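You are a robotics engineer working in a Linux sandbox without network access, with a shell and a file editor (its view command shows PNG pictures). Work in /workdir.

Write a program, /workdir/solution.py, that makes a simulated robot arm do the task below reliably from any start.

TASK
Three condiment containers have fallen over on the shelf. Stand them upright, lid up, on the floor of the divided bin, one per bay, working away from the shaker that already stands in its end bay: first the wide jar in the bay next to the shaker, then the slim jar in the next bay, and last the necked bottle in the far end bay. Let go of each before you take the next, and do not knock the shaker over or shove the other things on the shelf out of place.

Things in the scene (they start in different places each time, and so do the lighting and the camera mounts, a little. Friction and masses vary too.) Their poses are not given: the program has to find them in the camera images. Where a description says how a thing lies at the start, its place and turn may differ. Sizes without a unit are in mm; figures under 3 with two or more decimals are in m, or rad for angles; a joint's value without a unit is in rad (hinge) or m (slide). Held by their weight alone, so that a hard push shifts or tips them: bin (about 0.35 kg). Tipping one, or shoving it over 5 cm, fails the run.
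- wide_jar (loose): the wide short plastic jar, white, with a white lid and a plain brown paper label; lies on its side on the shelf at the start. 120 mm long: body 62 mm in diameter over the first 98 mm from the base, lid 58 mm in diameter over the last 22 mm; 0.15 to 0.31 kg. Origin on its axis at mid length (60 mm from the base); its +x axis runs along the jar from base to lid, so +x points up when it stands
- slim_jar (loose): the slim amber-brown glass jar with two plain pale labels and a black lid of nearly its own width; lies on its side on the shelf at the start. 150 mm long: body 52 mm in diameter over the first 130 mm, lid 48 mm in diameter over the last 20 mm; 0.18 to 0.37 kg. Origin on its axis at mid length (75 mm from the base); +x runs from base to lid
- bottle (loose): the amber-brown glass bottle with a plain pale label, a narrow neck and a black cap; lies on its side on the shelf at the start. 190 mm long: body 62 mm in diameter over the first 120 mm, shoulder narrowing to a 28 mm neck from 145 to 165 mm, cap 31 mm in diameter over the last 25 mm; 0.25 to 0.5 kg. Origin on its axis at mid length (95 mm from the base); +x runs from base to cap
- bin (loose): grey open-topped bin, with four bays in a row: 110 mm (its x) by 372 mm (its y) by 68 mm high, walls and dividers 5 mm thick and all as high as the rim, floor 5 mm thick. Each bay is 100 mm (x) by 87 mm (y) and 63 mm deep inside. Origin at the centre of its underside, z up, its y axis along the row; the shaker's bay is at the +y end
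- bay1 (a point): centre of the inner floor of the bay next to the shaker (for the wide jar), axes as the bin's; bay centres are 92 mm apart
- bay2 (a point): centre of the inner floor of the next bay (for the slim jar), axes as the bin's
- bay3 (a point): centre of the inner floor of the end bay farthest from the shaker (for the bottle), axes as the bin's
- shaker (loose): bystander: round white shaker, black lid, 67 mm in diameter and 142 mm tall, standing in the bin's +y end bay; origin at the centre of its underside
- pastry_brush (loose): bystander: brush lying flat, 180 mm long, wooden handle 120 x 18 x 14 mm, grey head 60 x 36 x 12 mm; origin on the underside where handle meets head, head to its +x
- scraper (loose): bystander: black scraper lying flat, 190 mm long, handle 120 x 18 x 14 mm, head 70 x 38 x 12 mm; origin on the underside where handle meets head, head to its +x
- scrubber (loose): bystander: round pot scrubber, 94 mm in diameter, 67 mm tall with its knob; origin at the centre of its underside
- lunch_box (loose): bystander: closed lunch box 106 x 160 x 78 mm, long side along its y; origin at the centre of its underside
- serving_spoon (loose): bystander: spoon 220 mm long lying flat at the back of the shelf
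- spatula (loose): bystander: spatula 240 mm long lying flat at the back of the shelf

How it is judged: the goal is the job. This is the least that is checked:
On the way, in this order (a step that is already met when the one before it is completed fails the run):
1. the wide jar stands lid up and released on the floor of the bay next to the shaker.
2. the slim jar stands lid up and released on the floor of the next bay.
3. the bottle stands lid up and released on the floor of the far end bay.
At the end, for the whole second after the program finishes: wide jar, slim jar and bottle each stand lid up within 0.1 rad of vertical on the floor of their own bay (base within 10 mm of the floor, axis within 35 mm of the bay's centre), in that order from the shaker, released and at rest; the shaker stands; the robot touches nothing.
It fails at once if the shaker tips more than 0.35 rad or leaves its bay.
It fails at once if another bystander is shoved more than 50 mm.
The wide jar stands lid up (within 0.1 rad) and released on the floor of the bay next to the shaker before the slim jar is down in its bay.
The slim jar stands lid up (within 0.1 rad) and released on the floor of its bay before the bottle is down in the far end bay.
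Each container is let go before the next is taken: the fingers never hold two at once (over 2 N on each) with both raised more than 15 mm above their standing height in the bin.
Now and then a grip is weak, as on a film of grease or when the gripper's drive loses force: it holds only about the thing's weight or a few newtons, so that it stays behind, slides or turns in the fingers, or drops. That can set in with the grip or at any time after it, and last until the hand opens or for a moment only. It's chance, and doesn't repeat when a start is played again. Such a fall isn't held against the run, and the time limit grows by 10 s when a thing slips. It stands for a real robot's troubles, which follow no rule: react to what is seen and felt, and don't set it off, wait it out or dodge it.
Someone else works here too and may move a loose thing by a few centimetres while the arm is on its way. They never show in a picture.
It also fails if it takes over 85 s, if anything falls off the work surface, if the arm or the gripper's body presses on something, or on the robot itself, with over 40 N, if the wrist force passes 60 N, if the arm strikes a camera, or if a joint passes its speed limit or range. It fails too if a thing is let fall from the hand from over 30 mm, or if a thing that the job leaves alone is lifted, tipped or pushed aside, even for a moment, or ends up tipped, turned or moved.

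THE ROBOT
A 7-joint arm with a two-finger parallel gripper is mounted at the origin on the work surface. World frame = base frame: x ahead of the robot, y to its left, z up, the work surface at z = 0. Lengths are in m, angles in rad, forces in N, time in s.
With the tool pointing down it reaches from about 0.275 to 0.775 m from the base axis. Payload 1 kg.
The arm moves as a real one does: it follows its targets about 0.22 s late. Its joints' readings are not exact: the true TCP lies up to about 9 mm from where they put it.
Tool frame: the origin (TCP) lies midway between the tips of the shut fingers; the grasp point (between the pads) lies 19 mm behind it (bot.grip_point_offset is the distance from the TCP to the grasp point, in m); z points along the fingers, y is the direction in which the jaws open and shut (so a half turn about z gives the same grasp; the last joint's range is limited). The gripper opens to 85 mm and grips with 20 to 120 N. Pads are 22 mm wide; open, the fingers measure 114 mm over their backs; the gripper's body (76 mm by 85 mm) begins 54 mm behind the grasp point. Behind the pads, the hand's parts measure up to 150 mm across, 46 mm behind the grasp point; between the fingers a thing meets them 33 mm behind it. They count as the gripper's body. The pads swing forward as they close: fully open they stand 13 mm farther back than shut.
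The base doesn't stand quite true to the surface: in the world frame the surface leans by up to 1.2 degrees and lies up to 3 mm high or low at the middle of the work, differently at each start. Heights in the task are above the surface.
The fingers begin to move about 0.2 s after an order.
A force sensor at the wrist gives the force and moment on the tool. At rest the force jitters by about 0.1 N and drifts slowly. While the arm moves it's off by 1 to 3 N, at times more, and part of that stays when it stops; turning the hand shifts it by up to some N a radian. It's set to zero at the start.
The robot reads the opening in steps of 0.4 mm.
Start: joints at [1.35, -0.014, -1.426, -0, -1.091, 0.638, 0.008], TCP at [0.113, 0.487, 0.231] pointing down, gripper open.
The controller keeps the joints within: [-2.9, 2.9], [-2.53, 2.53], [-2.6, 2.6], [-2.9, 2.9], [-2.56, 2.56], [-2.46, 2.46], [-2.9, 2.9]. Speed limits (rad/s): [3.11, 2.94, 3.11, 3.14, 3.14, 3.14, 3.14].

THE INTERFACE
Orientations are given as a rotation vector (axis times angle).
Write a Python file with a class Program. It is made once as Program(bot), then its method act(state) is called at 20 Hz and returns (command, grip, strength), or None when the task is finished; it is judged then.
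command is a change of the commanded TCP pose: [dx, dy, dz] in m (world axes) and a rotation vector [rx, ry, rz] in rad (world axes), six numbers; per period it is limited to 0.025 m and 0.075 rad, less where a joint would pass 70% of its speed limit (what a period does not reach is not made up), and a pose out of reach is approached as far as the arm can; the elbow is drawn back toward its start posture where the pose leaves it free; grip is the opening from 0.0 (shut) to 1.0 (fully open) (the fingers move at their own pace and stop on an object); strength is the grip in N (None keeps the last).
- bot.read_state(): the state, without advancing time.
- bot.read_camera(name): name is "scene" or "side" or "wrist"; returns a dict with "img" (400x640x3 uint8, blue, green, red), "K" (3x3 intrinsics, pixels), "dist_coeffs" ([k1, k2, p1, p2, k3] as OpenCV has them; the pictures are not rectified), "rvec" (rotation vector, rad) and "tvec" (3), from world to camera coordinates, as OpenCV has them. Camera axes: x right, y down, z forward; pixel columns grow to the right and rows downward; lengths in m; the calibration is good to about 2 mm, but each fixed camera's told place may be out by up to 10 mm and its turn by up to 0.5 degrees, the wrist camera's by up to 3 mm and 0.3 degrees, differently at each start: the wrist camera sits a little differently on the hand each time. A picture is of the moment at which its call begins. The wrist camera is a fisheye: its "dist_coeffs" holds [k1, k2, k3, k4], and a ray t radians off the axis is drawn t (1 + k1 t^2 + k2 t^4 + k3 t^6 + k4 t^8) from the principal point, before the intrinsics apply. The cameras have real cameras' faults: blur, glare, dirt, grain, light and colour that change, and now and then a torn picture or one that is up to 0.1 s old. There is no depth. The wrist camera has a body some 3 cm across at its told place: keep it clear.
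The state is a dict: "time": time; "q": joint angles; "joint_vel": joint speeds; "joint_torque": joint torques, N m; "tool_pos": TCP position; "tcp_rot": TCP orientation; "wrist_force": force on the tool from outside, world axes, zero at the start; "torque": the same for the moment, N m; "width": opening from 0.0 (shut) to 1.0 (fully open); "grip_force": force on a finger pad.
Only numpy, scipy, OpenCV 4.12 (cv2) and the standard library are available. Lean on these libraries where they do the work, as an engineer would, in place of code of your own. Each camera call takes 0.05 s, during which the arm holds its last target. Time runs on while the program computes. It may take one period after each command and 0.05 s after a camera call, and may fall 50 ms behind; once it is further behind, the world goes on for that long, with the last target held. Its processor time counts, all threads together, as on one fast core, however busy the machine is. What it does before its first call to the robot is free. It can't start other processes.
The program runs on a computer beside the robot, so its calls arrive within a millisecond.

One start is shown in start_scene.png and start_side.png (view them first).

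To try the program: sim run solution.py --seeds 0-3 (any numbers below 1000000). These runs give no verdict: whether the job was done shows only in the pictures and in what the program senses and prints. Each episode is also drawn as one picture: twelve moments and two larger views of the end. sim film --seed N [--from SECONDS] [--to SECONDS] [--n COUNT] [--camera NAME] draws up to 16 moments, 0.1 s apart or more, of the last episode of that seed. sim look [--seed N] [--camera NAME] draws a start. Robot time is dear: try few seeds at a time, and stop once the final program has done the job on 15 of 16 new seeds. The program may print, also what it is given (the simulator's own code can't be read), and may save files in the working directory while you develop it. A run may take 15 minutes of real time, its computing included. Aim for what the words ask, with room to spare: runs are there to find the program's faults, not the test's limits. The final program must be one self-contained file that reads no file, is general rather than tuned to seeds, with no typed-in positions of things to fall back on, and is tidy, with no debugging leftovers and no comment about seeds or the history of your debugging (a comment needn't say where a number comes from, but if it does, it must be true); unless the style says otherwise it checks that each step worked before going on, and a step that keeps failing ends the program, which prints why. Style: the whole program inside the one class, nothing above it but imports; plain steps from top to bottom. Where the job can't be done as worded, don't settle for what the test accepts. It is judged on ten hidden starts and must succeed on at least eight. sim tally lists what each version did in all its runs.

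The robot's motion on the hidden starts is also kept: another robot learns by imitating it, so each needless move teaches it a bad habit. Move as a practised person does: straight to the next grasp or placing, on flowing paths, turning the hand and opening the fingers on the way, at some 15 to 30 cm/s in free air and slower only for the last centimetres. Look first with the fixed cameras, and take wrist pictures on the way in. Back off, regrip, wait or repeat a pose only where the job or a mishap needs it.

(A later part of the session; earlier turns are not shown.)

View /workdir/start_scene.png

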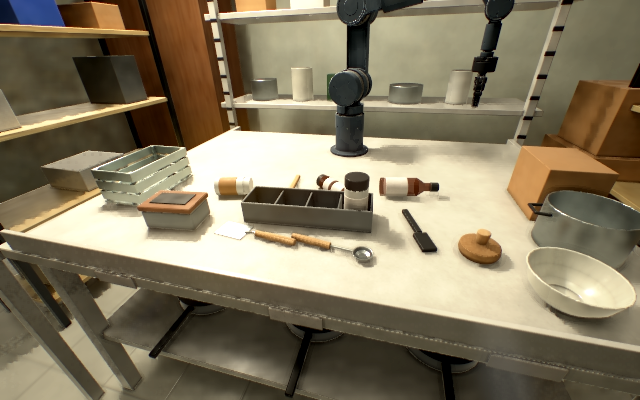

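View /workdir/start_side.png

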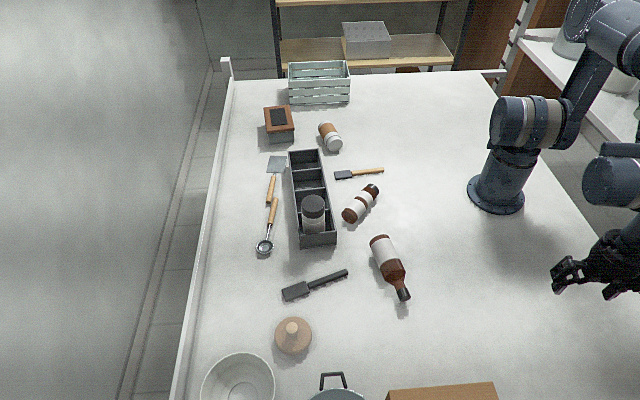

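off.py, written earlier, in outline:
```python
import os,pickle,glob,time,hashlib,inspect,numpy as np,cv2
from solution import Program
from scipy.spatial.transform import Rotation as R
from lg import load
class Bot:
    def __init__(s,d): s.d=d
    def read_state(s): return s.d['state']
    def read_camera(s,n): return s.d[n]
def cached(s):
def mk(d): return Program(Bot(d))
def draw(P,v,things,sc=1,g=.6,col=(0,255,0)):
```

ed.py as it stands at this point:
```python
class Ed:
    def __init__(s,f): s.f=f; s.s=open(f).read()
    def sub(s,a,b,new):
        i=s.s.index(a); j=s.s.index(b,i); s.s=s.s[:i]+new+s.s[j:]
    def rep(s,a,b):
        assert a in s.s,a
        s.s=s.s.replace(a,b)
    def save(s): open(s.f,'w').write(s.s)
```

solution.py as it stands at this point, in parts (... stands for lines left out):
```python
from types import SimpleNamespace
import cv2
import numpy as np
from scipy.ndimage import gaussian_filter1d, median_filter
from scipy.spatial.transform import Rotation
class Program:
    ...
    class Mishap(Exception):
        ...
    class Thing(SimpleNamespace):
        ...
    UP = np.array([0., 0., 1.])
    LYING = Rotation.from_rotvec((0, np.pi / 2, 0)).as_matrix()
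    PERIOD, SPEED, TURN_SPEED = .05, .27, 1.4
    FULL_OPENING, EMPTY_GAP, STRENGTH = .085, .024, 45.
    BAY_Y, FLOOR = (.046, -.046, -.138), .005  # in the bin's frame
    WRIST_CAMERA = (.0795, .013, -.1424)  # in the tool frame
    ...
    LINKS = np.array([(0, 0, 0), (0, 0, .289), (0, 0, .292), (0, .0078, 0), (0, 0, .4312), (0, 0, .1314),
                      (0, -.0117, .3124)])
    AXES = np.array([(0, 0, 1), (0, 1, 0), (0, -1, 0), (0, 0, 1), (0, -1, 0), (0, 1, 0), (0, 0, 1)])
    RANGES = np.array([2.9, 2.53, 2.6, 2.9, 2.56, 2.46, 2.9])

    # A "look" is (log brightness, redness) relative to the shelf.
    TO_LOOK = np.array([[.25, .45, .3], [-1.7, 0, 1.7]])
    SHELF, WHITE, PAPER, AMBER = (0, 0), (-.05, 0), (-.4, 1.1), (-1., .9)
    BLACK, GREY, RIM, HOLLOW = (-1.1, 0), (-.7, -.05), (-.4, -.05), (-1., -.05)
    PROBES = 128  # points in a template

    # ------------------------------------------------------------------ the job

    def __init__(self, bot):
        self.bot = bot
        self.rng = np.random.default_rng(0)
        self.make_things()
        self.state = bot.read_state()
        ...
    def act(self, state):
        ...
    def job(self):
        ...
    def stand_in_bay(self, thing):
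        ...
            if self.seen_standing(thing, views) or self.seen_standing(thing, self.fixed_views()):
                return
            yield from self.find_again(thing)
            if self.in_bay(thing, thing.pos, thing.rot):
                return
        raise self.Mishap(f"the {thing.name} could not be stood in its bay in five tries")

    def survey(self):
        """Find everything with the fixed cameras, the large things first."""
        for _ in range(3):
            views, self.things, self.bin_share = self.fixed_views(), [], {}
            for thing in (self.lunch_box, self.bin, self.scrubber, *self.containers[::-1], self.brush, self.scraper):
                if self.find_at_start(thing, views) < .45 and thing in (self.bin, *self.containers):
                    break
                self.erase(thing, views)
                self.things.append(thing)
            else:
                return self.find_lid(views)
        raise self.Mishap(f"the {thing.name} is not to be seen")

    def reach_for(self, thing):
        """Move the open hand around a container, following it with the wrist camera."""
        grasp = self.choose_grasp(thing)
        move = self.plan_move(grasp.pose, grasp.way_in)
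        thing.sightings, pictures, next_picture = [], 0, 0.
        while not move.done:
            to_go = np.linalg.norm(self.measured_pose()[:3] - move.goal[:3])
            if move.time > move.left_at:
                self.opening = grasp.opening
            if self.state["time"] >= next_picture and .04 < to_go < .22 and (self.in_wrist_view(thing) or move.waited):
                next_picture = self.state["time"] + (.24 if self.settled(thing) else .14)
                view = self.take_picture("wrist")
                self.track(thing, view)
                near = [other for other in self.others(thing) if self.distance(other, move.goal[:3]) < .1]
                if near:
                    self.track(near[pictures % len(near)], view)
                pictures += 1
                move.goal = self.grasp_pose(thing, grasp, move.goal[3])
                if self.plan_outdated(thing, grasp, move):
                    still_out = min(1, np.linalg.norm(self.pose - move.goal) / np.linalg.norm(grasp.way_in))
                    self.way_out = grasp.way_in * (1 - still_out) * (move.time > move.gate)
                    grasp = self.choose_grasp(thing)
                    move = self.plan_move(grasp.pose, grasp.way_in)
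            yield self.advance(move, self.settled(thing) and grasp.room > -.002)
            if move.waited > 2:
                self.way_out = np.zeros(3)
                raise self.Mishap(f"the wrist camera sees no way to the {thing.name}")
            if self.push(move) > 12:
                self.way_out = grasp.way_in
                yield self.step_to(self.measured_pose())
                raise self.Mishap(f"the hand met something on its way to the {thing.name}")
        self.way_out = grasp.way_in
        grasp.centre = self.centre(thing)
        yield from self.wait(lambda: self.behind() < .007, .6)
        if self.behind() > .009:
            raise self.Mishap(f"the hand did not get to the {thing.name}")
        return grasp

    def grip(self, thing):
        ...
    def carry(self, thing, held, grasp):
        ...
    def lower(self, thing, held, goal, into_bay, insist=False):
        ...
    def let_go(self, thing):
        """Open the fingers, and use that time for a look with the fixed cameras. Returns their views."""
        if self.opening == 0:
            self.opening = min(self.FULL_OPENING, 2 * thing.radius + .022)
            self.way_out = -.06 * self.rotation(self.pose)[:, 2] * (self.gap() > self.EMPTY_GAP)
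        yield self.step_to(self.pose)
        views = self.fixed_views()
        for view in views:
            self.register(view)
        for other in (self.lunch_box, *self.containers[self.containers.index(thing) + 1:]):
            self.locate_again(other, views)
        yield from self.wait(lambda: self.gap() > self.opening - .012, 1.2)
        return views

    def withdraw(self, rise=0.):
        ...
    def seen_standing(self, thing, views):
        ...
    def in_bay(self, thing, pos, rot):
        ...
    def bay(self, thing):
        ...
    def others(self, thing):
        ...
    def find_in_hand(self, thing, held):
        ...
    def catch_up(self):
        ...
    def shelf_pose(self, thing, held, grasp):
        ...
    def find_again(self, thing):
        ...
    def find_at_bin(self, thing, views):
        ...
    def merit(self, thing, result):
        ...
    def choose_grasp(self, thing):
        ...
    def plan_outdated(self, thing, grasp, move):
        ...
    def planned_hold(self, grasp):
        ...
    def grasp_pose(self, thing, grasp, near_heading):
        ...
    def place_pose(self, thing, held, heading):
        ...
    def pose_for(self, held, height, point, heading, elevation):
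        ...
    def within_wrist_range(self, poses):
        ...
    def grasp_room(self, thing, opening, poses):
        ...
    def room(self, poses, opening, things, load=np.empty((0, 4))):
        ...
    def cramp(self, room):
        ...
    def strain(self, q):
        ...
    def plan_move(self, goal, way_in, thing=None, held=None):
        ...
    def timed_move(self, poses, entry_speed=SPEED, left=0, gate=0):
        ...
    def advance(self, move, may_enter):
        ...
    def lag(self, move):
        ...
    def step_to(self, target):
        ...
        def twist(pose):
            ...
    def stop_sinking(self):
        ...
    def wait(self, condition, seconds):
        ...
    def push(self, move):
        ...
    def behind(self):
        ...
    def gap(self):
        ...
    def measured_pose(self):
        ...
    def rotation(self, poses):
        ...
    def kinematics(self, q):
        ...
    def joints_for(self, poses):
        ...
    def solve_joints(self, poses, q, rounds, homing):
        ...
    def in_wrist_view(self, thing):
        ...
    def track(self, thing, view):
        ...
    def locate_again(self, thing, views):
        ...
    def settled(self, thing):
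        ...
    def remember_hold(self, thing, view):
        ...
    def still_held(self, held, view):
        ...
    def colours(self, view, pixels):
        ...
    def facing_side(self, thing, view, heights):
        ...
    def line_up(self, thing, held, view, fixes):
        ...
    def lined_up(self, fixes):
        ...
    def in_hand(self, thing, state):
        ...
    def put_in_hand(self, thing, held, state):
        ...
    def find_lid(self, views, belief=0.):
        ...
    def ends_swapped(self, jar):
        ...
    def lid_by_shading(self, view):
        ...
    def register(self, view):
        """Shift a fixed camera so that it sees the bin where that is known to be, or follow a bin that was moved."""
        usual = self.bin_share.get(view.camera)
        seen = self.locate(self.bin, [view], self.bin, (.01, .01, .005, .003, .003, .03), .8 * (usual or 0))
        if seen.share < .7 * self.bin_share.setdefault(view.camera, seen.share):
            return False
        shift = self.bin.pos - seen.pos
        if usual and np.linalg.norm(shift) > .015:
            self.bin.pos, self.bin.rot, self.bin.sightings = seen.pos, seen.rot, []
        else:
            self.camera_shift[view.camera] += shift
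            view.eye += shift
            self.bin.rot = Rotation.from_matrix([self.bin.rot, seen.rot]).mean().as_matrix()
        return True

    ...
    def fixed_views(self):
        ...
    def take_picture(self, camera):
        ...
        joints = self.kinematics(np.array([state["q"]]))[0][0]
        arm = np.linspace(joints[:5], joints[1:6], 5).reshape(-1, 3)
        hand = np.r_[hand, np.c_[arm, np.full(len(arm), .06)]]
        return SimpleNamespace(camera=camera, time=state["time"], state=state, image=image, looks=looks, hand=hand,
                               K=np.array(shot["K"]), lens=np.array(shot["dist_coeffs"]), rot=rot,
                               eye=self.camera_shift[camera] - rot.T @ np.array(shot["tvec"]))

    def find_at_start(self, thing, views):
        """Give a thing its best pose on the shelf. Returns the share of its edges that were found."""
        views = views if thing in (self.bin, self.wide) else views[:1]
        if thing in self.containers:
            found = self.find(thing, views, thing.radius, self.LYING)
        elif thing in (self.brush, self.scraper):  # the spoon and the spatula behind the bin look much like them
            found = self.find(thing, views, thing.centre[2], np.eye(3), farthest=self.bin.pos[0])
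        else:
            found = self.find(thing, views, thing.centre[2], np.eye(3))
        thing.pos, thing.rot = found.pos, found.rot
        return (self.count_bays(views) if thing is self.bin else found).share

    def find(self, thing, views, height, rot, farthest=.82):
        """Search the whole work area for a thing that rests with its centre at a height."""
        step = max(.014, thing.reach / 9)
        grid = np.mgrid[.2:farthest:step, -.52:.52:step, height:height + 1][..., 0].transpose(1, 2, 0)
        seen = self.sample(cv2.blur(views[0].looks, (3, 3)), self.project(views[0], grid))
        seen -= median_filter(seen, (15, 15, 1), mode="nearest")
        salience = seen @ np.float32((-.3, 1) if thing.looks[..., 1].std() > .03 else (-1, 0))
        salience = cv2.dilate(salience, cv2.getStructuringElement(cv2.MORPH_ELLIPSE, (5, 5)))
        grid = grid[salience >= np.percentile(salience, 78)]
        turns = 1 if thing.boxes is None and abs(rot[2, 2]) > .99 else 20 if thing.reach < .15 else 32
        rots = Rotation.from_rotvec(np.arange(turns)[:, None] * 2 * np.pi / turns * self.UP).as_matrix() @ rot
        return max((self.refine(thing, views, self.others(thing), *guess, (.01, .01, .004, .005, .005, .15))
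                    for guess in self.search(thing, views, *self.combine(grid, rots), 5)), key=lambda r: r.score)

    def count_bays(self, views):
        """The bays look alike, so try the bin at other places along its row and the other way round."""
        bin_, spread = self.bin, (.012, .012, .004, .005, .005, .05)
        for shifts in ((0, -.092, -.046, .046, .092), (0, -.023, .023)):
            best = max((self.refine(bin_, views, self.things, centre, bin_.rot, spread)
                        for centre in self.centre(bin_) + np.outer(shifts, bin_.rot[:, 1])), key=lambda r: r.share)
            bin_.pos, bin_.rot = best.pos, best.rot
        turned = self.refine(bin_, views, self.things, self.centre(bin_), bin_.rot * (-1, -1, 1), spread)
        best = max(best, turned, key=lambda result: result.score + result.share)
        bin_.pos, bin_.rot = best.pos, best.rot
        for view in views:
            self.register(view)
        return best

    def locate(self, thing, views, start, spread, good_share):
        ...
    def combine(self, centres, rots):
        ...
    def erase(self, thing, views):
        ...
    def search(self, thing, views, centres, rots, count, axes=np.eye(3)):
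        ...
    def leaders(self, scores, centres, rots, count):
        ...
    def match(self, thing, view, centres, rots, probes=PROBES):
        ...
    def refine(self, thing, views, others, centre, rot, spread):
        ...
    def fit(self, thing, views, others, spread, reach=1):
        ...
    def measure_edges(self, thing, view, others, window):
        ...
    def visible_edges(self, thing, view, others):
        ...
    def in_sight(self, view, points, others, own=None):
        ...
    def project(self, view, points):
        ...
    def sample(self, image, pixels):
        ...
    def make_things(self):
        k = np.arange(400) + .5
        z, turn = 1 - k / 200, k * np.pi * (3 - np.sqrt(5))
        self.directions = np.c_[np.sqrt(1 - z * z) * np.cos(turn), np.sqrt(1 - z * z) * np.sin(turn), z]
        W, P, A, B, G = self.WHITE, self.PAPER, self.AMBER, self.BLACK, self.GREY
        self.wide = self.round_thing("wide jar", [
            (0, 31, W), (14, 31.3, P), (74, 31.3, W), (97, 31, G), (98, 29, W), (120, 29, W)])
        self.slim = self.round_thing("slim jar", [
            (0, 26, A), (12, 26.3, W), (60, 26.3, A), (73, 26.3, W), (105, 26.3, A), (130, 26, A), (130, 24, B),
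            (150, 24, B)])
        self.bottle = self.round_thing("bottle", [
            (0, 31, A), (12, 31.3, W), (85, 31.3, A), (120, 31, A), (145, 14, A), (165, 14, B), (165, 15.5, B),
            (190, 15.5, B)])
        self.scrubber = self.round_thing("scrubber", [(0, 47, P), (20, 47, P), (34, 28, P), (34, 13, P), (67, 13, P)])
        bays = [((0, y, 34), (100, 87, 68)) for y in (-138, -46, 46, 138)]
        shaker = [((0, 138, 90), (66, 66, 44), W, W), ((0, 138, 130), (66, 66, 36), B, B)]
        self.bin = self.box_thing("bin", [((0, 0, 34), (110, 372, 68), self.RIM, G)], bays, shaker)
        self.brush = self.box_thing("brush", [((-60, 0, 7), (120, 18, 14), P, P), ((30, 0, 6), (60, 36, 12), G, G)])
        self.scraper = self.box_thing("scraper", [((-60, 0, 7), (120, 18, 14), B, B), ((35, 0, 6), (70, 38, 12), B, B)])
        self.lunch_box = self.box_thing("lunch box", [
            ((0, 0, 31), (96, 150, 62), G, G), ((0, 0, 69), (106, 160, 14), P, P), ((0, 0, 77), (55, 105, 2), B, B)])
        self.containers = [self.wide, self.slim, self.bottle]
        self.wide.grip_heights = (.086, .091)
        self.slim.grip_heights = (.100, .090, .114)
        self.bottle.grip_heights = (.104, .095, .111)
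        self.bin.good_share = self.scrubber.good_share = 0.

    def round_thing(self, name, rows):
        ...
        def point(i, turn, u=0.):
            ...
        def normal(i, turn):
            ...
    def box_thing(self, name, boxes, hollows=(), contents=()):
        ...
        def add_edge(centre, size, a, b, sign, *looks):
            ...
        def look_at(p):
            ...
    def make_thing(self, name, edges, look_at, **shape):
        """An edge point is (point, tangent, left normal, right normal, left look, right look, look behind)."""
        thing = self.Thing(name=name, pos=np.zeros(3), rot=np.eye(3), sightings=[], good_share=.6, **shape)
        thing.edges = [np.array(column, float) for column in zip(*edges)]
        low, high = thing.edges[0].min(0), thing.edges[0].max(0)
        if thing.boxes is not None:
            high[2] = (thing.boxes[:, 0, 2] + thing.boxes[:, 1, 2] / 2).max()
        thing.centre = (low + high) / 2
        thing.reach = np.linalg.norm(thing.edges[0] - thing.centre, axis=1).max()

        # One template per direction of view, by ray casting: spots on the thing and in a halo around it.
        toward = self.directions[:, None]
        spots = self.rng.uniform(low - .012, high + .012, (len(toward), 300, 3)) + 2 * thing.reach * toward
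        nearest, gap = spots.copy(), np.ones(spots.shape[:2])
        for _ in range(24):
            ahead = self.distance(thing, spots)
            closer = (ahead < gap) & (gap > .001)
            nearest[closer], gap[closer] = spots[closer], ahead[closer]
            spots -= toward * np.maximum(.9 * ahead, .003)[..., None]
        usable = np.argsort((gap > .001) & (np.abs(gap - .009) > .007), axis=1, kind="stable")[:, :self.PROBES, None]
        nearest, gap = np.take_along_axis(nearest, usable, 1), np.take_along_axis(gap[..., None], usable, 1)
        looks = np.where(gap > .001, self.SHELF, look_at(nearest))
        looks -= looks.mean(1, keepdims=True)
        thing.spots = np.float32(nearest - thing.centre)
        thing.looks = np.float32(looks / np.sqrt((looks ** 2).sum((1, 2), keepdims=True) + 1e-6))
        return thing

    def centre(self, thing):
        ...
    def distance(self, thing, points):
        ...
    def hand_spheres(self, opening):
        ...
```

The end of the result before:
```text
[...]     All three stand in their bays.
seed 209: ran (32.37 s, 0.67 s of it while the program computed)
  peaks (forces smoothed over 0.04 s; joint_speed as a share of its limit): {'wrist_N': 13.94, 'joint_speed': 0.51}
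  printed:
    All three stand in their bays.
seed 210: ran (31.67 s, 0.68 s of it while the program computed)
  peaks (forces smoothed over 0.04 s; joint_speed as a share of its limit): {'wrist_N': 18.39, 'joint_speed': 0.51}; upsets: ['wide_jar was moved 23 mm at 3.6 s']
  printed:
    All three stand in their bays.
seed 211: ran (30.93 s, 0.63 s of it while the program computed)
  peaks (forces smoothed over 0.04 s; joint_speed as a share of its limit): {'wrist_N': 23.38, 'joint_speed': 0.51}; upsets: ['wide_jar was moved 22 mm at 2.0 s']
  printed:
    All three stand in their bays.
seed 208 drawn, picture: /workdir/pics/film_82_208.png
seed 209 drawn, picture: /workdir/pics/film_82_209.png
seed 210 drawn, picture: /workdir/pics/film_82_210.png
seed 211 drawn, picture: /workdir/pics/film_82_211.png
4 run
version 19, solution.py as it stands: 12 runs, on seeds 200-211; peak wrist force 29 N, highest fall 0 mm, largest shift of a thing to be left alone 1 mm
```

```bash
cd /workdir && cat grab.py; ls data | head -40; cat tb.py
```

```text
import pickle, time
class Program:
    def __init__(s, bot):
        d={'state':bot.read_state()}
        for n in ('scene','side','wrist'):
            d[n]=bot.read_camera(n)
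        pickle.dump(d,open('/workdir/data/g_%d.pkl'%(time.time()*1000),'wb'))
    def act(s,state):
        return None
e_1799217858550.pkl
s_00.pkl
s_01.pkl
s_02.pkl
s_03.pkl
s_04.pkl
s_05.pkl
s_06.pkl
s_07.pkl
s_08.pkl
s_09.pkl
s_10.pkl
s_11.pkl
s_12.pkl
s_13.pkl
s_14.pkl
s_15.pkl
s_16.pkl
s_17.pkl
s_18.pkl
s_19.pkl
s_20.pkl
s_21.pkl
s_22.pkl
s_23.pkl
s_24.pkl
s_25.pkl
s_26.pkl
s_27.pkl
s_28.pkl
s_29.pkl
from off import *
import multiprocessing as mp
def one(f):
    P=mk(pickle.load(open(f,'rb'))); res=[]; sh=[]
    for k in range(5):
        P.rng=np.random.default_rng(k); P.camera_shift={c:np.zeros(3) for c in P.camera_shift}; P.wide.lid_votes=0; t0=time.process_time()
        try: P.survey()
        except P.Mishap as e: print(f,e); continue
        T=time.process_time()-t0
        res.append([np.r_[P.centre(t),(t.rot[:,2] if t.boxes is None else t.rot[:,0]*np.sign(t.rot[0,0]) if t is P.lunch_box else t.rot[:,0])*.05] for t in P.things]+[np.r_[P.camera_shift['side'],P.camera_shift['scene']]]); sh.append(list(P.bin_share.values()))
    res=np.array(res); d=np.linalg.norm(res-np.median(res,0),axis=2).max(0)*1000
    return '%s %.2f %s %s %s %.2f'%(f[-6:-4],T,d.round().astype(int),np.min(sh,0).round(2),np.max(sh,0).round(2),P.wide.lid_votes)
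mk(pickle.load(open('data/s_00.pkl','rb')))
with mp.get_context('fork').Pool(4) as p:
    for x in p.map(one,sorted(glob.glob('data/s_*'))): print(x)
```

```bash
cd /workdir && export OMP_NUM_THREADS=1 OPENBLAS_NUM_THREADS=1 && cat > gr.sh <<'E'
for s in "$@"; do sim run grab.py --seeds $s >/dev/null; mv data/g_*.pkl data/s_$s.pkl; done
E
bash gr.sh 202 205 207; cat > sv.py <<'E'
from off import *
import sys
ims=[]
for sd in sys.argv[1:]:
    P=mk(pickle.load(open('data/s_%s.pkl'%sd,'rb'))); o=P.refine; of=P.find_at_start
    def rf(t,v,*a):
        r=o(t,v,*a)
        if t in (P.bin,P.bottle,P.wide) and not getattr(P,'q',0): print('   ',t.name,len(v),r.pos,r.rot[:2,1 if t is P.bin else 2],round(r.share,2),round(r.score,2))
        return r
    def fs(t,v):
        r=of(t,v)
        if not getattr(P,'q',0): print(sd,t.name,t.pos,round(r,2))
        if r<.45 and t in (P.bin,*P.containers): P.q=1
        return r
    P.refine=rf; P.find_at_start=fs
    try: P.survey()
    except P.Mishap as e: print(e)
    al=[t for t in (P.lunch_box,P.bin,P.scrubber,*P.containers,P.brush,P.scraper) if t.pos.any()]
    ims.append(np.hstack([draw(P,P.take_picture('side'),al,2.4)[200:960,500:1200],draw(P,P.take_picture('scene'),al,2.4)[100:860,150:1350]]))
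cv2.imwrite('m.png',np.vstack(ims))
E
python sv.py 205 207 202
```

View /workdir/m.png

```text
205 lunch box [ 0.639 -0.41  -0.001] 0.76
    bin 2 [0.589 0.08  0.   ] [0.81  0.586] 0.09 0.37
    bin 2 [ 0.452 -0.222  0.   ] [-0.117  0.993] 0.1 0.33
    bin 2 [0.549 0.145 0.001] [-0.636  0.772] 0.12 0.06
    bin 2 [ 0.403 -0.265  0.   ] [0.399 0.917] 0.09 0.29
    bin 2 [ 0.428 -0.176 -0.   ] [-0.054  0.999] 0.11 0.26
    bin 2 [ 0.586  0.082 -0.   ] [0.812 0.584] 0.08 0.36
    bin 2 [0.522 0.008 0.   ] [0.787 0.617] 0.11 0.1
    bin 2 [0.549 0.045 0.001] [0.81  0.586] 0.08 0.17
    bin 2 [0.622 0.1   0.001] [0.813 0.583] 0.08 0.24
    bin 2 [0.661 0.131 0.001] [0.807 0.591] 0.09 0.05
    bin 2 [0.517 0.005 0.001] [0.783 0.622] 0.14 0.15
    bin 2 [ 0.508 -0.003 -0.   ] [0.778 0.629] 0.11 0.2
    bin 2 [0.532 0.017 0.001] [0.79  0.613] 0.12 0.13
    bin 2 [ 0.52   0.001 -0.   ] [-0.809 -0.588] 0.12 0.24
    bin 1 [ 0.519  0.006 -0.001] [-0.802 -0.597] 0.07 0.07
    bin 1 [ 0.521 -0.003 -0.   ] [-0.811 -0.585] 0.17 0.45
205 bin [ 0.52   0.001 -0.   ] 0.12
the bin is not to be seen
207 lunch box [ 0.664 -0.382 -0.   ] 0.95
    bin 2 [0.709 0.044 0.001] [-0.029  1.   ] 0.67 1.18
    bin 2 [0.709 0.046 0.002] [-0.026  1.   ] 0.67 1.16
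    bin 2 [ 0.711 -0.057  0.003] [-0.012  1.   ] 0.45 0.68
    bin 2 [0.709 0.045 0.001] [-0.027  1.   ] 0.66 1.17
    bin 2 [0.708 0.099 0.003] [-0.028  1.   ] 0.41 0.47
    bin 2 [0.707 0.141 0.001] [-0.03  1.  ] 0.47 0.62
    bin 2 [0.709 0.046 0.003] [-0.026  1.   ] 0.67 1.16
    bin 2 [0.709 0.046 0.002] [-0.026  1.   ] 0.67 1.17
    bin 2 [0.709 0.05  0.005] [-0.027  1.   ] 0.54 1.02
    bin 2 [0.709 0.047 0.003] [ 0.027 -1.   ] 0.62 0.8
    bin 1 [0.709 0.046 0.001] [-0.029  1.   ] 0.57 1.08
    bin 1 [0.7   0.032 0.006] [-0.009  1.   ] 0.74 1.3
207 bin [0.709 0.046 0.002] 0.67
207 scrubber [ 0.682  0.348 -0.   ] 0.55
    bottle 1 [ 0.485 -0.378  0.031] [-0.454  0.891] 0.34 1.03
    bottle 1 [ 0.398 -0.376  0.031] [0.35  0.937] 0.39 1.08
    bottle 1 [ 0.521 -0.341  0.031] [-0.834  0.552] 0.33 0.95
    bottle 1 [ 0.352 -0.348  0.031] [0.603 0.798] 0.3 0.89
207 bottle [ 0.398 -0.376  0.031] 0.39
the bottle is not to be seen
202 lunch box [ 0.719 -0.337  0.   ] 0.84
    bin 2 [ 0.617 -0.001 -0.005] [-0.034  0.999] 0.6 1.09
    bin 2 [ 0.617 -0.002 -0.006] [-0.034  0.999] 0.6 1.1
    bin 2 [ 0.619 -0.088 -0.007] [-0.032  0.999] 0.47 0.61
    bin 2 [ 0.617 -0.035 -0.005] [-0.034  0.999] 0.48 0.89
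    bin 2 [ 0.615  0.049 -0.005] [-0.029  1.   ] 0.46 0.61
    bin 2 [ 0.613  0.095 -0.007] [-0.024  1.   ] 0.45 0.71
    bin 2 [ 0.617 -0.003 -0.008] [-0.034  0.999] 0.61 1.12
    bin 2 [ 0.617 -0.003 -0.008] [-0.034  0.999] 0.61 1.12
    bin 2 [ 0.616  0.001 -0.006] [-0.032  0.999] 0.57 1.01
    bin 2 [ 0.616  0.    -0.009] [ 0.033 -0.999] 0.58 0.76
    bin 1 [ 0.617 -0.003 -0.009] [-0.034  0.999] 0.55 1.17
    bin 1 [ 0.617 -0.011 -0.007] [-0.035  0.999] 0.69 1.08
202 bin [ 0.617 -0.003 -0.008] 0.61
202 scrubber [0.668 0.394 0.   ] 0.45
    bottle 1 [0.43  0.203 0.031] [-0.049  0.999] 0.85 1.61
    bottle 1 [0.334 0.388 0.031] [ 0.772 -0.636] 0.2 0.8
    bottle 1 [0.542 0.292 0.031] [-0.973  0.23 ] 0.09 0.77
    bottle 1 [0.325 0.276 0.031] [0.954 0.301] 0.18 0.81
202 bottle [0.43  0.203 0.031] 0.85
202 slim jar [ 0.532 -0.003  0.025] 0.86
    wide jar 2 [ 0.423 -0.319  0.029] [0.225 0.974] 0.53 1.26
    wide jar 2 [ 0.443 -0.232  0.03 ] [-0.21  -0.978] 0.68 1.41
202 wide jar [ 0.443 -0.232  0.03 ] 0.68
202 brush [ 0.439  0.136 -0.   ] 1.0
202 scraper [ 0.445 -0.105 -0.   ] 0.98
```

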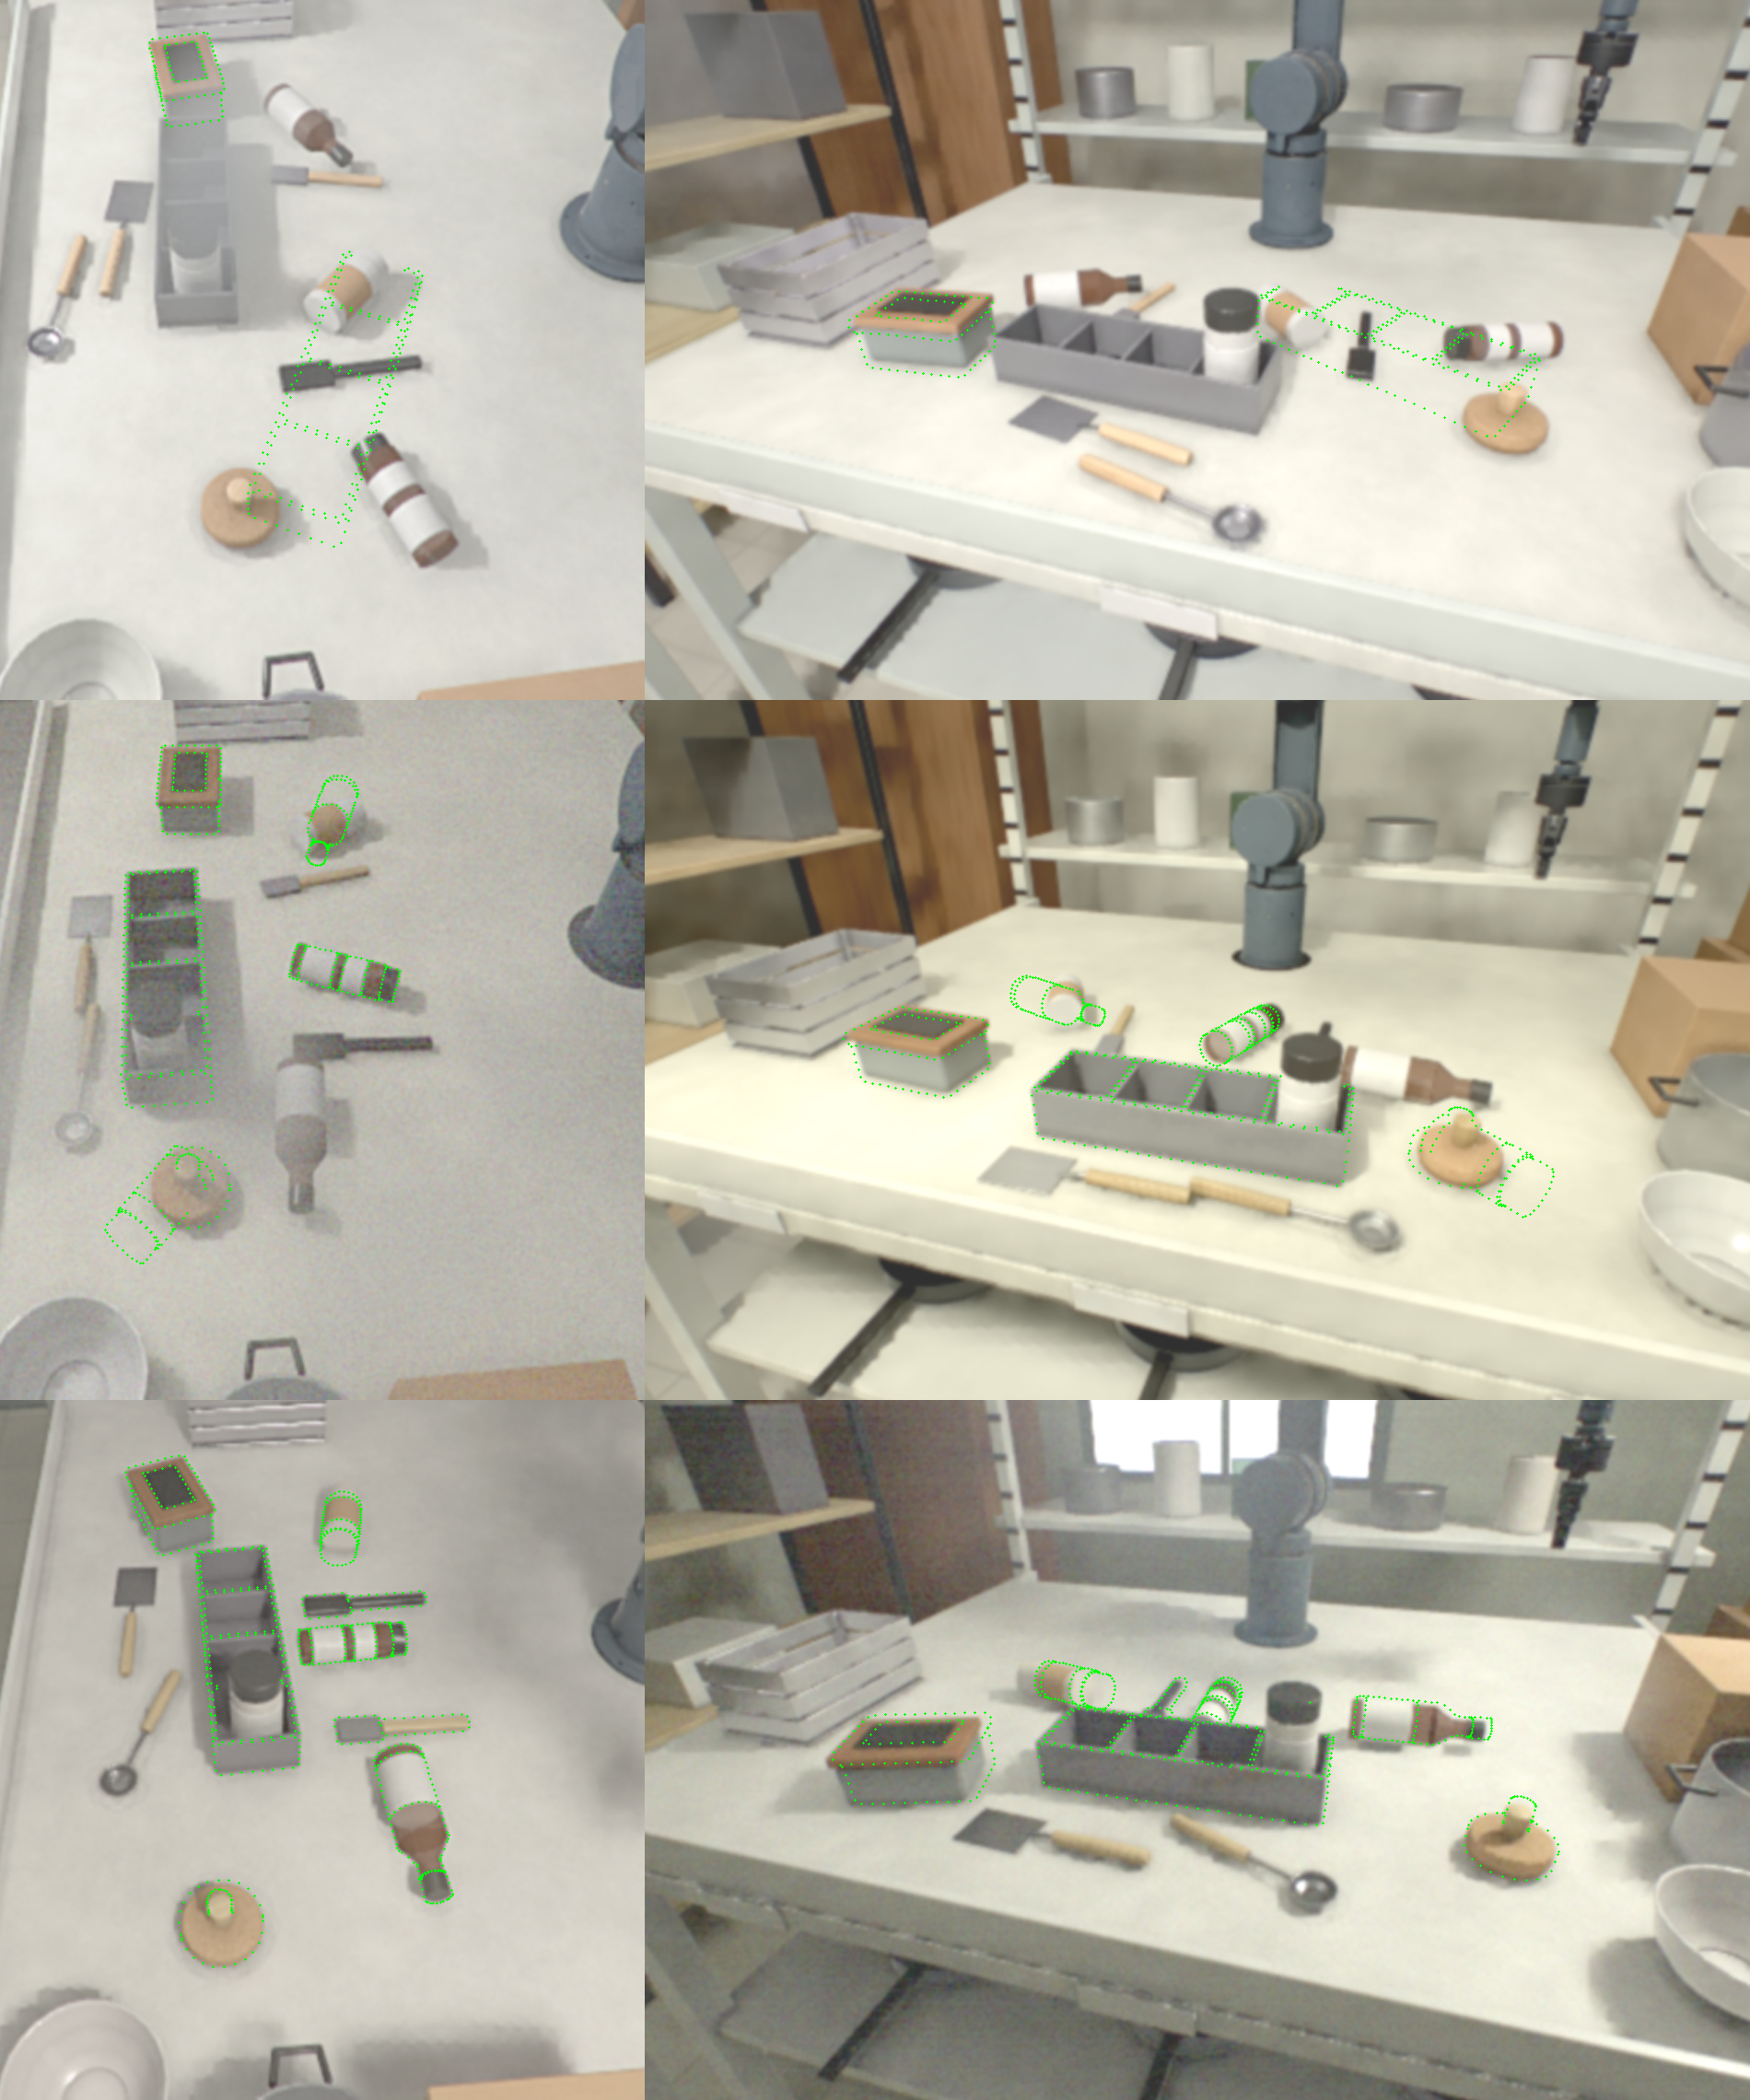

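```bash
cd /workdir && export OMP_NUM_THREADS=1 OPENBLAS_NUM_THREADS=1 && cp solution.py v10.py && cat > haze.py <<'E'
from off import *
import multiprocessing as mp, sys, copy
NAMES=['lunch_box','bin','scrubber','bottle','slim','wide','brush','scraper']
def marks(P):
    o={}
    for n in NAMES:
        t=getattr(P,n); ax=t.rot[:,2] if t.boxes is None else t.rot[:,1]
        o[n]=(P.centre(t).copy(),ax.copy())
    return o
def smudge(d,cam,u,rad,al,rng):
    d=dict(d); s=dict(d[cam]); im=np.float32(s['img']); y,x=np.mgrid[:400,:640]
    a=(al*np.exp(-(((x-u[0])**2+(y-u[1])**2)/rad**2)**1.5))[...,None]
    s['img']=np.uint8(np.clip(im*(1-a)+a*cv2.GaussianBlur(im,(0,0),30)+a*rng.normal(0,2,im.shape),0,255)); d[cam]=s; return d
def one(f):
    d=pickle.load(open(f,'rb')); P=mk(d); t0=time.process_time()
    try: P.survey()
    except P.Mishap as e: return f,None,[]
    T=time.process_time()-t0; ref=marks(P); V={c:P.take_picture(c) for c in ('side','scene')}; rng=np.random.default_rng(int(f.split('_')[1][:-4])); out=[]
    for cam,n in (('side','bin'),('side','bottle'),('side','slim'),('side','wide'),('scene','bin'),('scene','wide')):
        u=P.project(V[cam],ref[n][0])+rng.normal(0,12,2); Q=mk(smudge(d,cam,u,rng.uniform(55,85),rng.uniform(.65,.85),rng))
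        try:
            Q.survey(); m=marks(Q); bad=[]
            for k in NAMES:
                e=np.linalg.norm((m[k][0]-ref[k][0])[:2]); c=m[k][1]@ref[k][1]
                if k=='wide' and e<.06 and c<-.9: bad.append('LID')
                elif e>(.02 if k=='bin' else .04) or (c if k in('bin','bottle','slim','wide') else abs(c))<.9: bad.append(k)
        except Q.Mishap as e: bad=['STOP']
        out.append((cam+':'+n,bad))
    return f,T,out
if __name__=='__main__':
    mk(pickle.load(open('data/s_00.pkl','rb'))); import collections; C=collections.defaultdict(collections.Counter); Ts=[]
    with mp.get_context('fork').Pool(4) as p:
        for f,T,out in p.map(one,sorted(glob.glob('data/s_*'))):
            if T is None: print('clean picture stops',f); continue
            Ts.append(T)
            for k,b in out: C[k].update(b); C[k]['n']+=1
    for k,v in C.items(): print(k,dict(v))
    print('time',np.mean(Ts),np.max(Ts))
E
python haze.py
cat > e16.py <<'E'
from ed import Ed
e=Ed('solution.py')
e.sub('''    def find_at_start''','''    def find(self''','''    def find_at_start(self, thing, views):
        """Give a thing its best pose on the shelf. Returns the share of its edges that were found.

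        The side camera has the better view, but if its find is poor, as under a smudge, the other one searches too."""
        rest = (thing.radius, self.LYING) if thing in self.containers else (thing.centre[2], np.eye(3))
        farthest = self.bin.pos[0] if thing in (self.brush, self.scraper) else .82  # the spatula looks like a brush
        found = self.find(thing, views if thing in (self.bin, self.wide) else views[:1], *rest, farthest)
        if found.share < .6:
            rivals = found, self.find(thing, views[::-1], *rest, farthest)
            found = max((self.refine(thing, views, self.others(thing), rival.pos + rival.rot @ thing.centre, rival.rot,
                                     self.ON_SHELF) for rival in rivals), key=lambda result: result.score)
        thing.pos, thing.rot = found.pos, found.rot
        return (self.count_bays(views) if thing is self.bin else found).share

''')
e.rep('*guess, (.01, .01, .004, .005, .005, .15))','*guess, self.ON_SHELF)')
e.rep('''    PROBES = 128  # points in a template
''','''    PROBES = 128  # points in a template
    ON_SHELF = (.01, .01, .004, .005, .005, .15)  # how far a fit may shift and turn a thing that rests on the shelf
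''')
e.rep('self.find_at_start(thing, views) < .45','self.find_at_start(thing, views) < .3')
e.save()
E
python e16.py; echo; python haze.py; python sv.py 205 207 | grep -v '^  '
```

```text
clean picture stops data/s_205.pkl
clean picture stops data/s_207.pkl
side:bin {'STOP': 17, 'n': 31}
side:bottle {'STOP': 30, 'n': 31}
side:slim {'n': 31, 'STOP': 23}
side:wide {'STOP': 18, 'n': 31}
scene:bin {'n': 31}
scene:wide {'n': 31, 'LID': 1, 'STOP': 1}
time 1.5100317349354841 2.829813324

side:bin {'n': 33, 'STOP': 2}
side:bottle {'n': 33, 'STOP': 6, 'brush': 1, 'scraper': 1, 'bottle': 1, 'wide': 1}
side:slim {'n': 33, 'STOP': 3, 'brush': 2, 'scraper': 1}
side:wide {'n': 33, 'wide': 1, 'LID': 3, 'brush': 1, 'scraper': 1}
scene:bin {'n': 33, 'LID': 1, 'brush': 1, 'scraper': 1}
scene:wide {'n': 33, 'LID': 1}
time 1.6064775160303035 2.5797484980000007
205 lunch box [ 0.639 -0.41  -0.001] 0.76
205 bin [ 0.648 -0.091  0.002] 0.6
205 scrubber [0.63  0.366 0.   ] 0.44
205 bottle [ 0.483 -0.349  0.031] 0.81
205 slim jar [0.42  0.45  0.025] 0.85
205 wide jar [0.493 0.116 0.03 ] 0.67
205 brush [ 0.461 -0.174 -0.   ] 0.94
205 scraper [ 0.489  0.193 -0.   ] 0.9
207 lunch box [ 0.664 -0.382 -0.   ] 0.95
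207 bin [0.709 0.046 0.002] 0.67
207 scrubber [ 0.676  0.361 -0.   ] 0.55
207 bottle [0.534 0.206 0.029] 0.85
207 slim jar [0.521 0.016 0.026] 0.92
207 wide jar [ 0.483 -0.259  0.033] 0.63
207 brush [ 0.494 -0.165  0.   ] 1.0
207 scraper [ 0.468  0.157 -0.   ] 0.97
```

```bash
cd /workdir && export OMP_NUM_THREADS=1 OPENBLAS_NUM_THREADS=1 && cat > haze2.py <<'E'
from haze import *
def one(sd):
    T,pics,E=load(sd); P=mk({'state':T[0][0]}); rng=np.random.default_rng(int(sd)); rows=[]
    S=[e for e in E if ' STAND' in e][:3]; end=pics[-1]['poses']
    for t,e in zip(P.containers,S):
        t1=float(e.split()[0]); ps=[p for p in pics if p['cam']!='wrist' and p['state']['time']<t1+.01][-2:]; s='%s %s'%(sd,t.name[:4])
        for cam in (None,'side','scene'):
            vs=[]
            for p in ps:
                v=replay(P,p)
                if p['cam']==cam: v=replay(P,dict(p,shot=smudge({cam:p['shot']},cam,P.project(v,P.bay(t)+.08*P.UP)+rng.normal(0,12,2),70,.8,rng)[cam]))
                vs.append(v)
            p0=t.pos.copy(); p0[2]=P.bay(t)[2]; o=[]
            for w in (vs,vs[:1],vs[1:]):
                t.pos,t.rot=p0.copy(),np.eye(3); sh,n=P.fit(t,w,P.others(t),(.008,.008,.004,.1,.1,.001))
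                o.append('%.2f'%(sh+np.mean([P.match(t,v,P.centre(t)[None],t.rot[None])[0] for v in w]))+('' if P.in_bay(t,t.pos,t.rot) else '!'))
            b=[P.refine(P.bin,[v],P.others(P.bin),P.centre(P.bin),P.bin.rot,(.01,.01,.005,.003,.003,.03)) for v in vs]
            s+=' | %s %s bin %s'%(cam,' '.join(o),' '.join('%.2f/%.0f'%(r.share,1000*np.linalg.norm(r.pos-P.bin.pos)) for r in b))
        rows.append(s)
    return '\n'.join(rows)
with mp.get_context('fork').Pool(4) as p: print('\n'.join(p.map(one,['12','15','16','17','18','19','20','21'])))
E
python haze2.py; cat > haze3.py <<'E'
from haze import *
def one(f):
    d=pickle.load(open(f,'rb')); P=mk(d); P.survey(); ref=marks(P); V={c:P.take_picture(c) for c in ('side','scene')}; rng=np.random.default_rng(int(f.split('_')[1][:-4])); out=[]
    for cam,n in (('side','bin'),('side','bottle'),('side','slim')):
        u=P.project(V[cam],ref[n][0])+rng.normal(0,12,2); Q=mk(smudge(d,cam,u,rng.uniform(55,85),rng.uniform(.65,.85),rng)); L=[]; o=Q.find
        def fi(t,v,*a):
            r=o(t,v,*a); k=[x for x in NAMES if getattr(Q,x) is t][0]; L.append('%s %s %.2f/%.2f e%.0f'%(k,v[0].camera,r.share,r.score,1000*np.linalg.norm(r.pos+r.rot@t.centre-ref[k][0]))); return r
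        Q.find=fi
        try: Q.survey()
        except Q.Mishap as e: out.append('%s %s %s %s'%(f[-7:-4],n,e,L[-2:]))
    return out
with mp.get_context('fork').Pool(4) as p:
    for o in p.map(one,sorted(glob.glob('data/s_*'))):
        for x in o: print(x)
E
python haze3.py
```

```text
12 wide | None 0.61 0.54 0.69 bin 0.50/1 0.76/0 | side 0.55 0.43 0.69 bin 0.46/1 0.76/0 | scene 0.41 0.54 0.33 bin 0.50/1 0.60/1
12 slim | None 0.79 0.59 0.99 bin 0.62/1 0.74/1 | side 0.61 0.24 0.99 bin 0.55/1 0.74/1 | scene 0.46 0.59 0.38 bin 0.62/1 0.61/2
12 bott | None 0.78 0.78 0.88 bin 0.61/1 0.76/1 | side 0.68 0.49 0.88 bin 0.58/1 0.76/1 | scene 0.61 0.78 0.45 bin 0.61/1 0.58/0
15 wide | None 0.67 0.65 0.73 bin 0.55/0 0.79/1 | side 0.57 0.41 0.73 bin 0.48/0 0.79/1 | scene 0.50 0.65 0.46 bin 0.55/0 0.67/2
15 slim | None 0.74 0.36 1.04 bin 0.55/1 0.79/1 | side 0.60 0.09 1.04 bin 0.51/1 0.79/1 | scene 0.42 0.36 0.49 bin 0.55/1 0.65/2
15 bott | None 0.72 0.30 1.10 bin 0.51/0 0.75/0 | side 0.61 0.07 1.10 bin 0.43/0 0.75/0 | scene 0.56 0.30 0.78 bin 0.51/0 0.65/1
16 wide | None 0.70 0.52 0.95 bin 0.71/1 0.80/0 | side 0.67 0.39 0.95 bin 0.48/2 0.80/0 | scene 0.51 0.52 0.60 bin 0.71/1 0.62/1
16 slim | None 0.89 0.77 1.01 bin 0.59/0 0.76/1 | side 0.72 0.39 1.01 bin 0.51/0 0.76/1 | scene 0.52 0.77 0.34 bin 0.59/0 0.58/1
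16 bott | None 0.93 0.87 1.03 bin 0.61/1 0.79/1 | side 0.71 0.38 1.03 bin 0.54/0 0.79/1 | scene 0.66 0.87 0.53 bin 0.61/1 0.57/1
17 wide | None 0.70 0.78 0.63 bin 0.65/1 0.62/1 | side 0.59 0.52 0.63 bin 0.59/0 0.62/1 | scene 0.54 0.78 0.36 bin 0.65/1 0.50/0
17 slim | None 0.98 0.78 1.02 bin 0.60/1 0.64/0 | side 0.76 0.46 1.02 bin 0.50/0 0.64/0 | scene 0.66 0.78 0.49 bin 0.60/1 0.52/1
17 bott | None 0.91 0.79 1.08 bin 0.60/1 0.65/0 | side 0.73 0.43 1.08 bin 0.54/0 0.65/0 | scene 0.69 0.79 0.57 bin 0.60/1 0.56/1
18 wide | None 0.77 0.89 0.75 bin 0.66/1 0.70/1 | side 0.72 0.70 0.75 bin 0.56/1 0.70/1 | scene 0.55 0.89 0.44 bin 0.66/1 0.58/3
18 slim | None 0.85 0.73 0.94 bin 0.50/1 0.68/1 | side 0.66 0.37 0.94 bin 0.46/0 0.68/1 | scene 0.52 0.73 0.35 bin 0.50/1 0.55/3
18 bott | None 1.00 0.85 1.13 bin 0.54/1 0.73/1 | side 0.83 0.52 1.13 bin 0.45/1 0.73/1 | scene 0.72 0.85 0.59 bin 0.54/1 0.66/1
19 wide | None 0.65 0.59 0.87 bin 0.57/1 0.79/1 | side 0.61 0.50 0.87 bin 0.50/1 0.79/1 | scene 0.51 0.59 0.55 bin 0.57/1 0.63/1
19 slim | None 0.71 0.57 0.85 bin 0.59/1 0.74/1 | side 0.54 0.24 0.85 bin 0.53/1 0.74/1 | scene 0.51 0.57 0.40 bin 0.59/1 0.59/3
19 bott | None 0.84 0.68 1.04 bin 0.68/0 0.75/1 | side 0.68 0.30 1.04 bin 0.61/1 0.75/1 | scene 0.68 0.68 0.67 bin 0.68/0 0.60/2
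20 wide | None 0.75 0.67 0.84 bin 0.69/3 0.68/0 | side 0.71 0.56 0.84 bin 0.52/2 0.68/0 | scene 0.55 0.67 0.55 bin 0.69/3 0.55/2
20 slim | None 0.76 0.73 0.74 bin 0.70/1 0.66/1 | side 0.59 0.39 0.74 bin 0.51/2 0.66/1 | scene 0.46 0.73 0.22 bin 0.70/1 0.54/3
20 bott | None 0.79 0.82 0.80 bin 0.67/1 0.67/1 | side 0.58 0.27 0.80 bin 0.62/0 0.67/1 | scene 0.61 0.82 0.35 bin 0.67/1 0.54/2
21 wide | None 0.64 0.71 0.63 bin 0.75/1 0.61/1 | side 0.61 0.65 0.63 bin 0.67/1 0.61/1 | scene 0.40 0.71 0.27 bin 0.75/1 0.45/2
21 slim | None 0.94 0.73 1.12 bin 0.72/1 0.58/0 | side 0.76 0.43 1.12 bin 0.67/0 0.58/0 | scene 0.65 0.73 0.54 bin 0.72/1 0.48/3
21 bott | None 1.09 0.99 1.17 bin 0.74/1 0.54/0 | side 0.84 0.48 1.17 bin 0.71/1 0.54/0 | scene 0.88 0.99 0.78 bin 0.74/1 0.41/1
_01 bin the bin is not to be seen ['bin side 0.13/0.40 e126', 'bin scene 0.17/0.53 e100']
_01 bottle the bottle is not to be seen ['bottle side 0.27/0.93 e314', 'bottle scene 0.27/0.90 e313']
_04 slim the slim jar is not to be seen ['slim side 0.31/0.80 e255', 'slim scene 0.24/0.75 e289']
_07 slim the slim jar is not to be seen ['slim side 0.30/0.85 e351', 'slim scene 0.26/0.81 e357']
_12 slim the slim jar is not to be seen ['slim side 0.27/0.72 e415', 'slim scene 0.24/0.70 e393']
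_15 bottle the bottle is not to be seen ['bottle side 0.36/0.96 e313', 'bottle scene 0.23/0.87 e321']
_18 bottle the bottle is not to be seen ['bottle side 0.17/0.87 e319', 'bottle scene 0.17/0.71 e309']
_21 bottle the bottle is not to be seen ['bottle side 0.35/0.95 e714', 'bottle scene 0.22/0.71 e730']
_24 bin the bin is not to be seen ['bin side 0.17/0.39 e221', 'bin scene 0.13/0.41 e306']
_25 bottle the bottle is not to be seen ['bottle side 0.22/0.86 e346', 'bottle scene 0.23/0.80 e351']
_29 bottle the bottle is not to be seen ['bottle side 0.12/0.80 e374', 'bottle scene 0.24/0.75 e316']
```

```bash
cd /workdir && export OMP_NUM_THREADS=1 OPENBLAS_NUM_THREADS=1 && cat > e17.py <<'E'
from ed import Ed
e=Ed('solution.py')
e.sub('''    def survey(self)''','''    def reach_for''','''    def survey(self):
        """Find everything with the fixed cameras: first what is plain to see, then the rest with a harder look."""
        everything = self.lunch_box, self.bin, self.scrubber, *self.containers[::-1], self.brush, self.scraper
        for _ in range(3):
            views, self.things, self.bin_share = self.fixed_views(), [], {}
            for harder in (False, True):
                for thing in everything:
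                    if thing not in self.things and self.find_at_start(thing, views, harder):
                        self.erase(thing, views)
                        self.things.append(thing)
            missing = [thing.name for thing in (self.bin, *self.containers) if thing not in self.things]
            if not missing:
                return self.find_lid(views)
        raise self.Mishap(f"the {missing[0]} is not to be seen")

''')
e.sub('''    def find_at_start''','''    def find(self''','''    def find_at_start(self, thing, views, harder):
        """Give a thing its best pose on the shelf. Returns whether that fits well enough.

        The side camera has the better view, but a smudge may hide a thing from it, so a harder look tries both."""
        rest = (thing.radius, self.LYING) if thing in self.containers else (thing.centre[2], np.eye(3))
        like_spatula = thing in (self.brush, self.scraper) and self.bin in self.things
        farthest = self.bin.pos[0] if like_spatula else .82
        if harder:
            rivals = [self.find(thing, some, *rest, farthest) for some in (views[:1], views[1:], views[::-1])]
            found = max((self.refine(thing, views, self.things, rival.pos + rival.rot @ thing.centre, rival.rot,
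                                     self.ON_SHELF) for rival in rivals), key=lambda result: result.score)
        else:
            found = self.find(thing, views if thing in (self.bin, self.wide) else views[:1], *rest, farthest)
        thing.pos, thing.rot = found.pos, found.rot
        if thing is self.bin and found.share > .25:
            found = self.count_bays(views)
        return found.share > (.3 if harder else thing.plain_share)

''')
e.rep('''        self.bin.good_share = self.scrubber.good_share = 0.
''','''        self.bin.good_share = self.scrubber.good_share = 0.
        self.bin.plain_share, self.wide.plain_share, self.scrubber.plain_share = .5, .55, .3
''')
e.rep('''sightings=[], good_share=.6, **shape)''','''sightings=[], **shape)
        thing.good_share = thing.plain_share = .6  # of its edges: to be tracked without a search, to be found at once''')
e.rep('''        for view in views:
            self.register(view)
        return best''','''        self.bin_share = {}
        for view in views:
            self.register(view)
        return best''')
e.rep("views, self.things, self.bin_share = self.fixed_views(), [], {}","views, self.things = self.fixed_views(), []")
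e.rep('''        if seen.share < .7 * self.bin_share.setdefault(view.camera, seen.share):''','''        if seen.share < max(.3, .7 * self.bin_share.setdefault(view.camera, seen.share)):''')
e.save()
E
python e17.py; python haze.py; python haze3.py
```

```text
side:bin {'n': 33}
side:bottle {'n': 33, 'brush': 1, 'scraper': 1, 'STOP': 1}
side:slim {'n': 33, 'STOP': 3, 'brush': 2, 'scraper': 2}
side:wide {'n': 33, 'LID': 2, 'STOP': 1, 'brush': 1, 'scraper': 1}
scene:bin {'n': 33}
scene:wide {'n': 33, 'LID': 1}
time 1.52668676830303 2.6455222710000044
_04 slim the slim jar is not to be seen ['slim scene 0.29/0.84 e122', 'slim scene 0.19/0.67 e82']
_07 slim the slim jar is not to be seen ['slim scene 0.21/0.80 e137', 'slim scene 0.17/0.59 e90']
_12 slim the slim jar is not to be seen ['wide scene 0.70/1.47 e27', 'wide scene 0.76/1.51 e15']
207 bottle the wide jar is not to be seen ['wide scene 0.31/1.05 e675', 'wide scene 0.17/0.72 e717']
```

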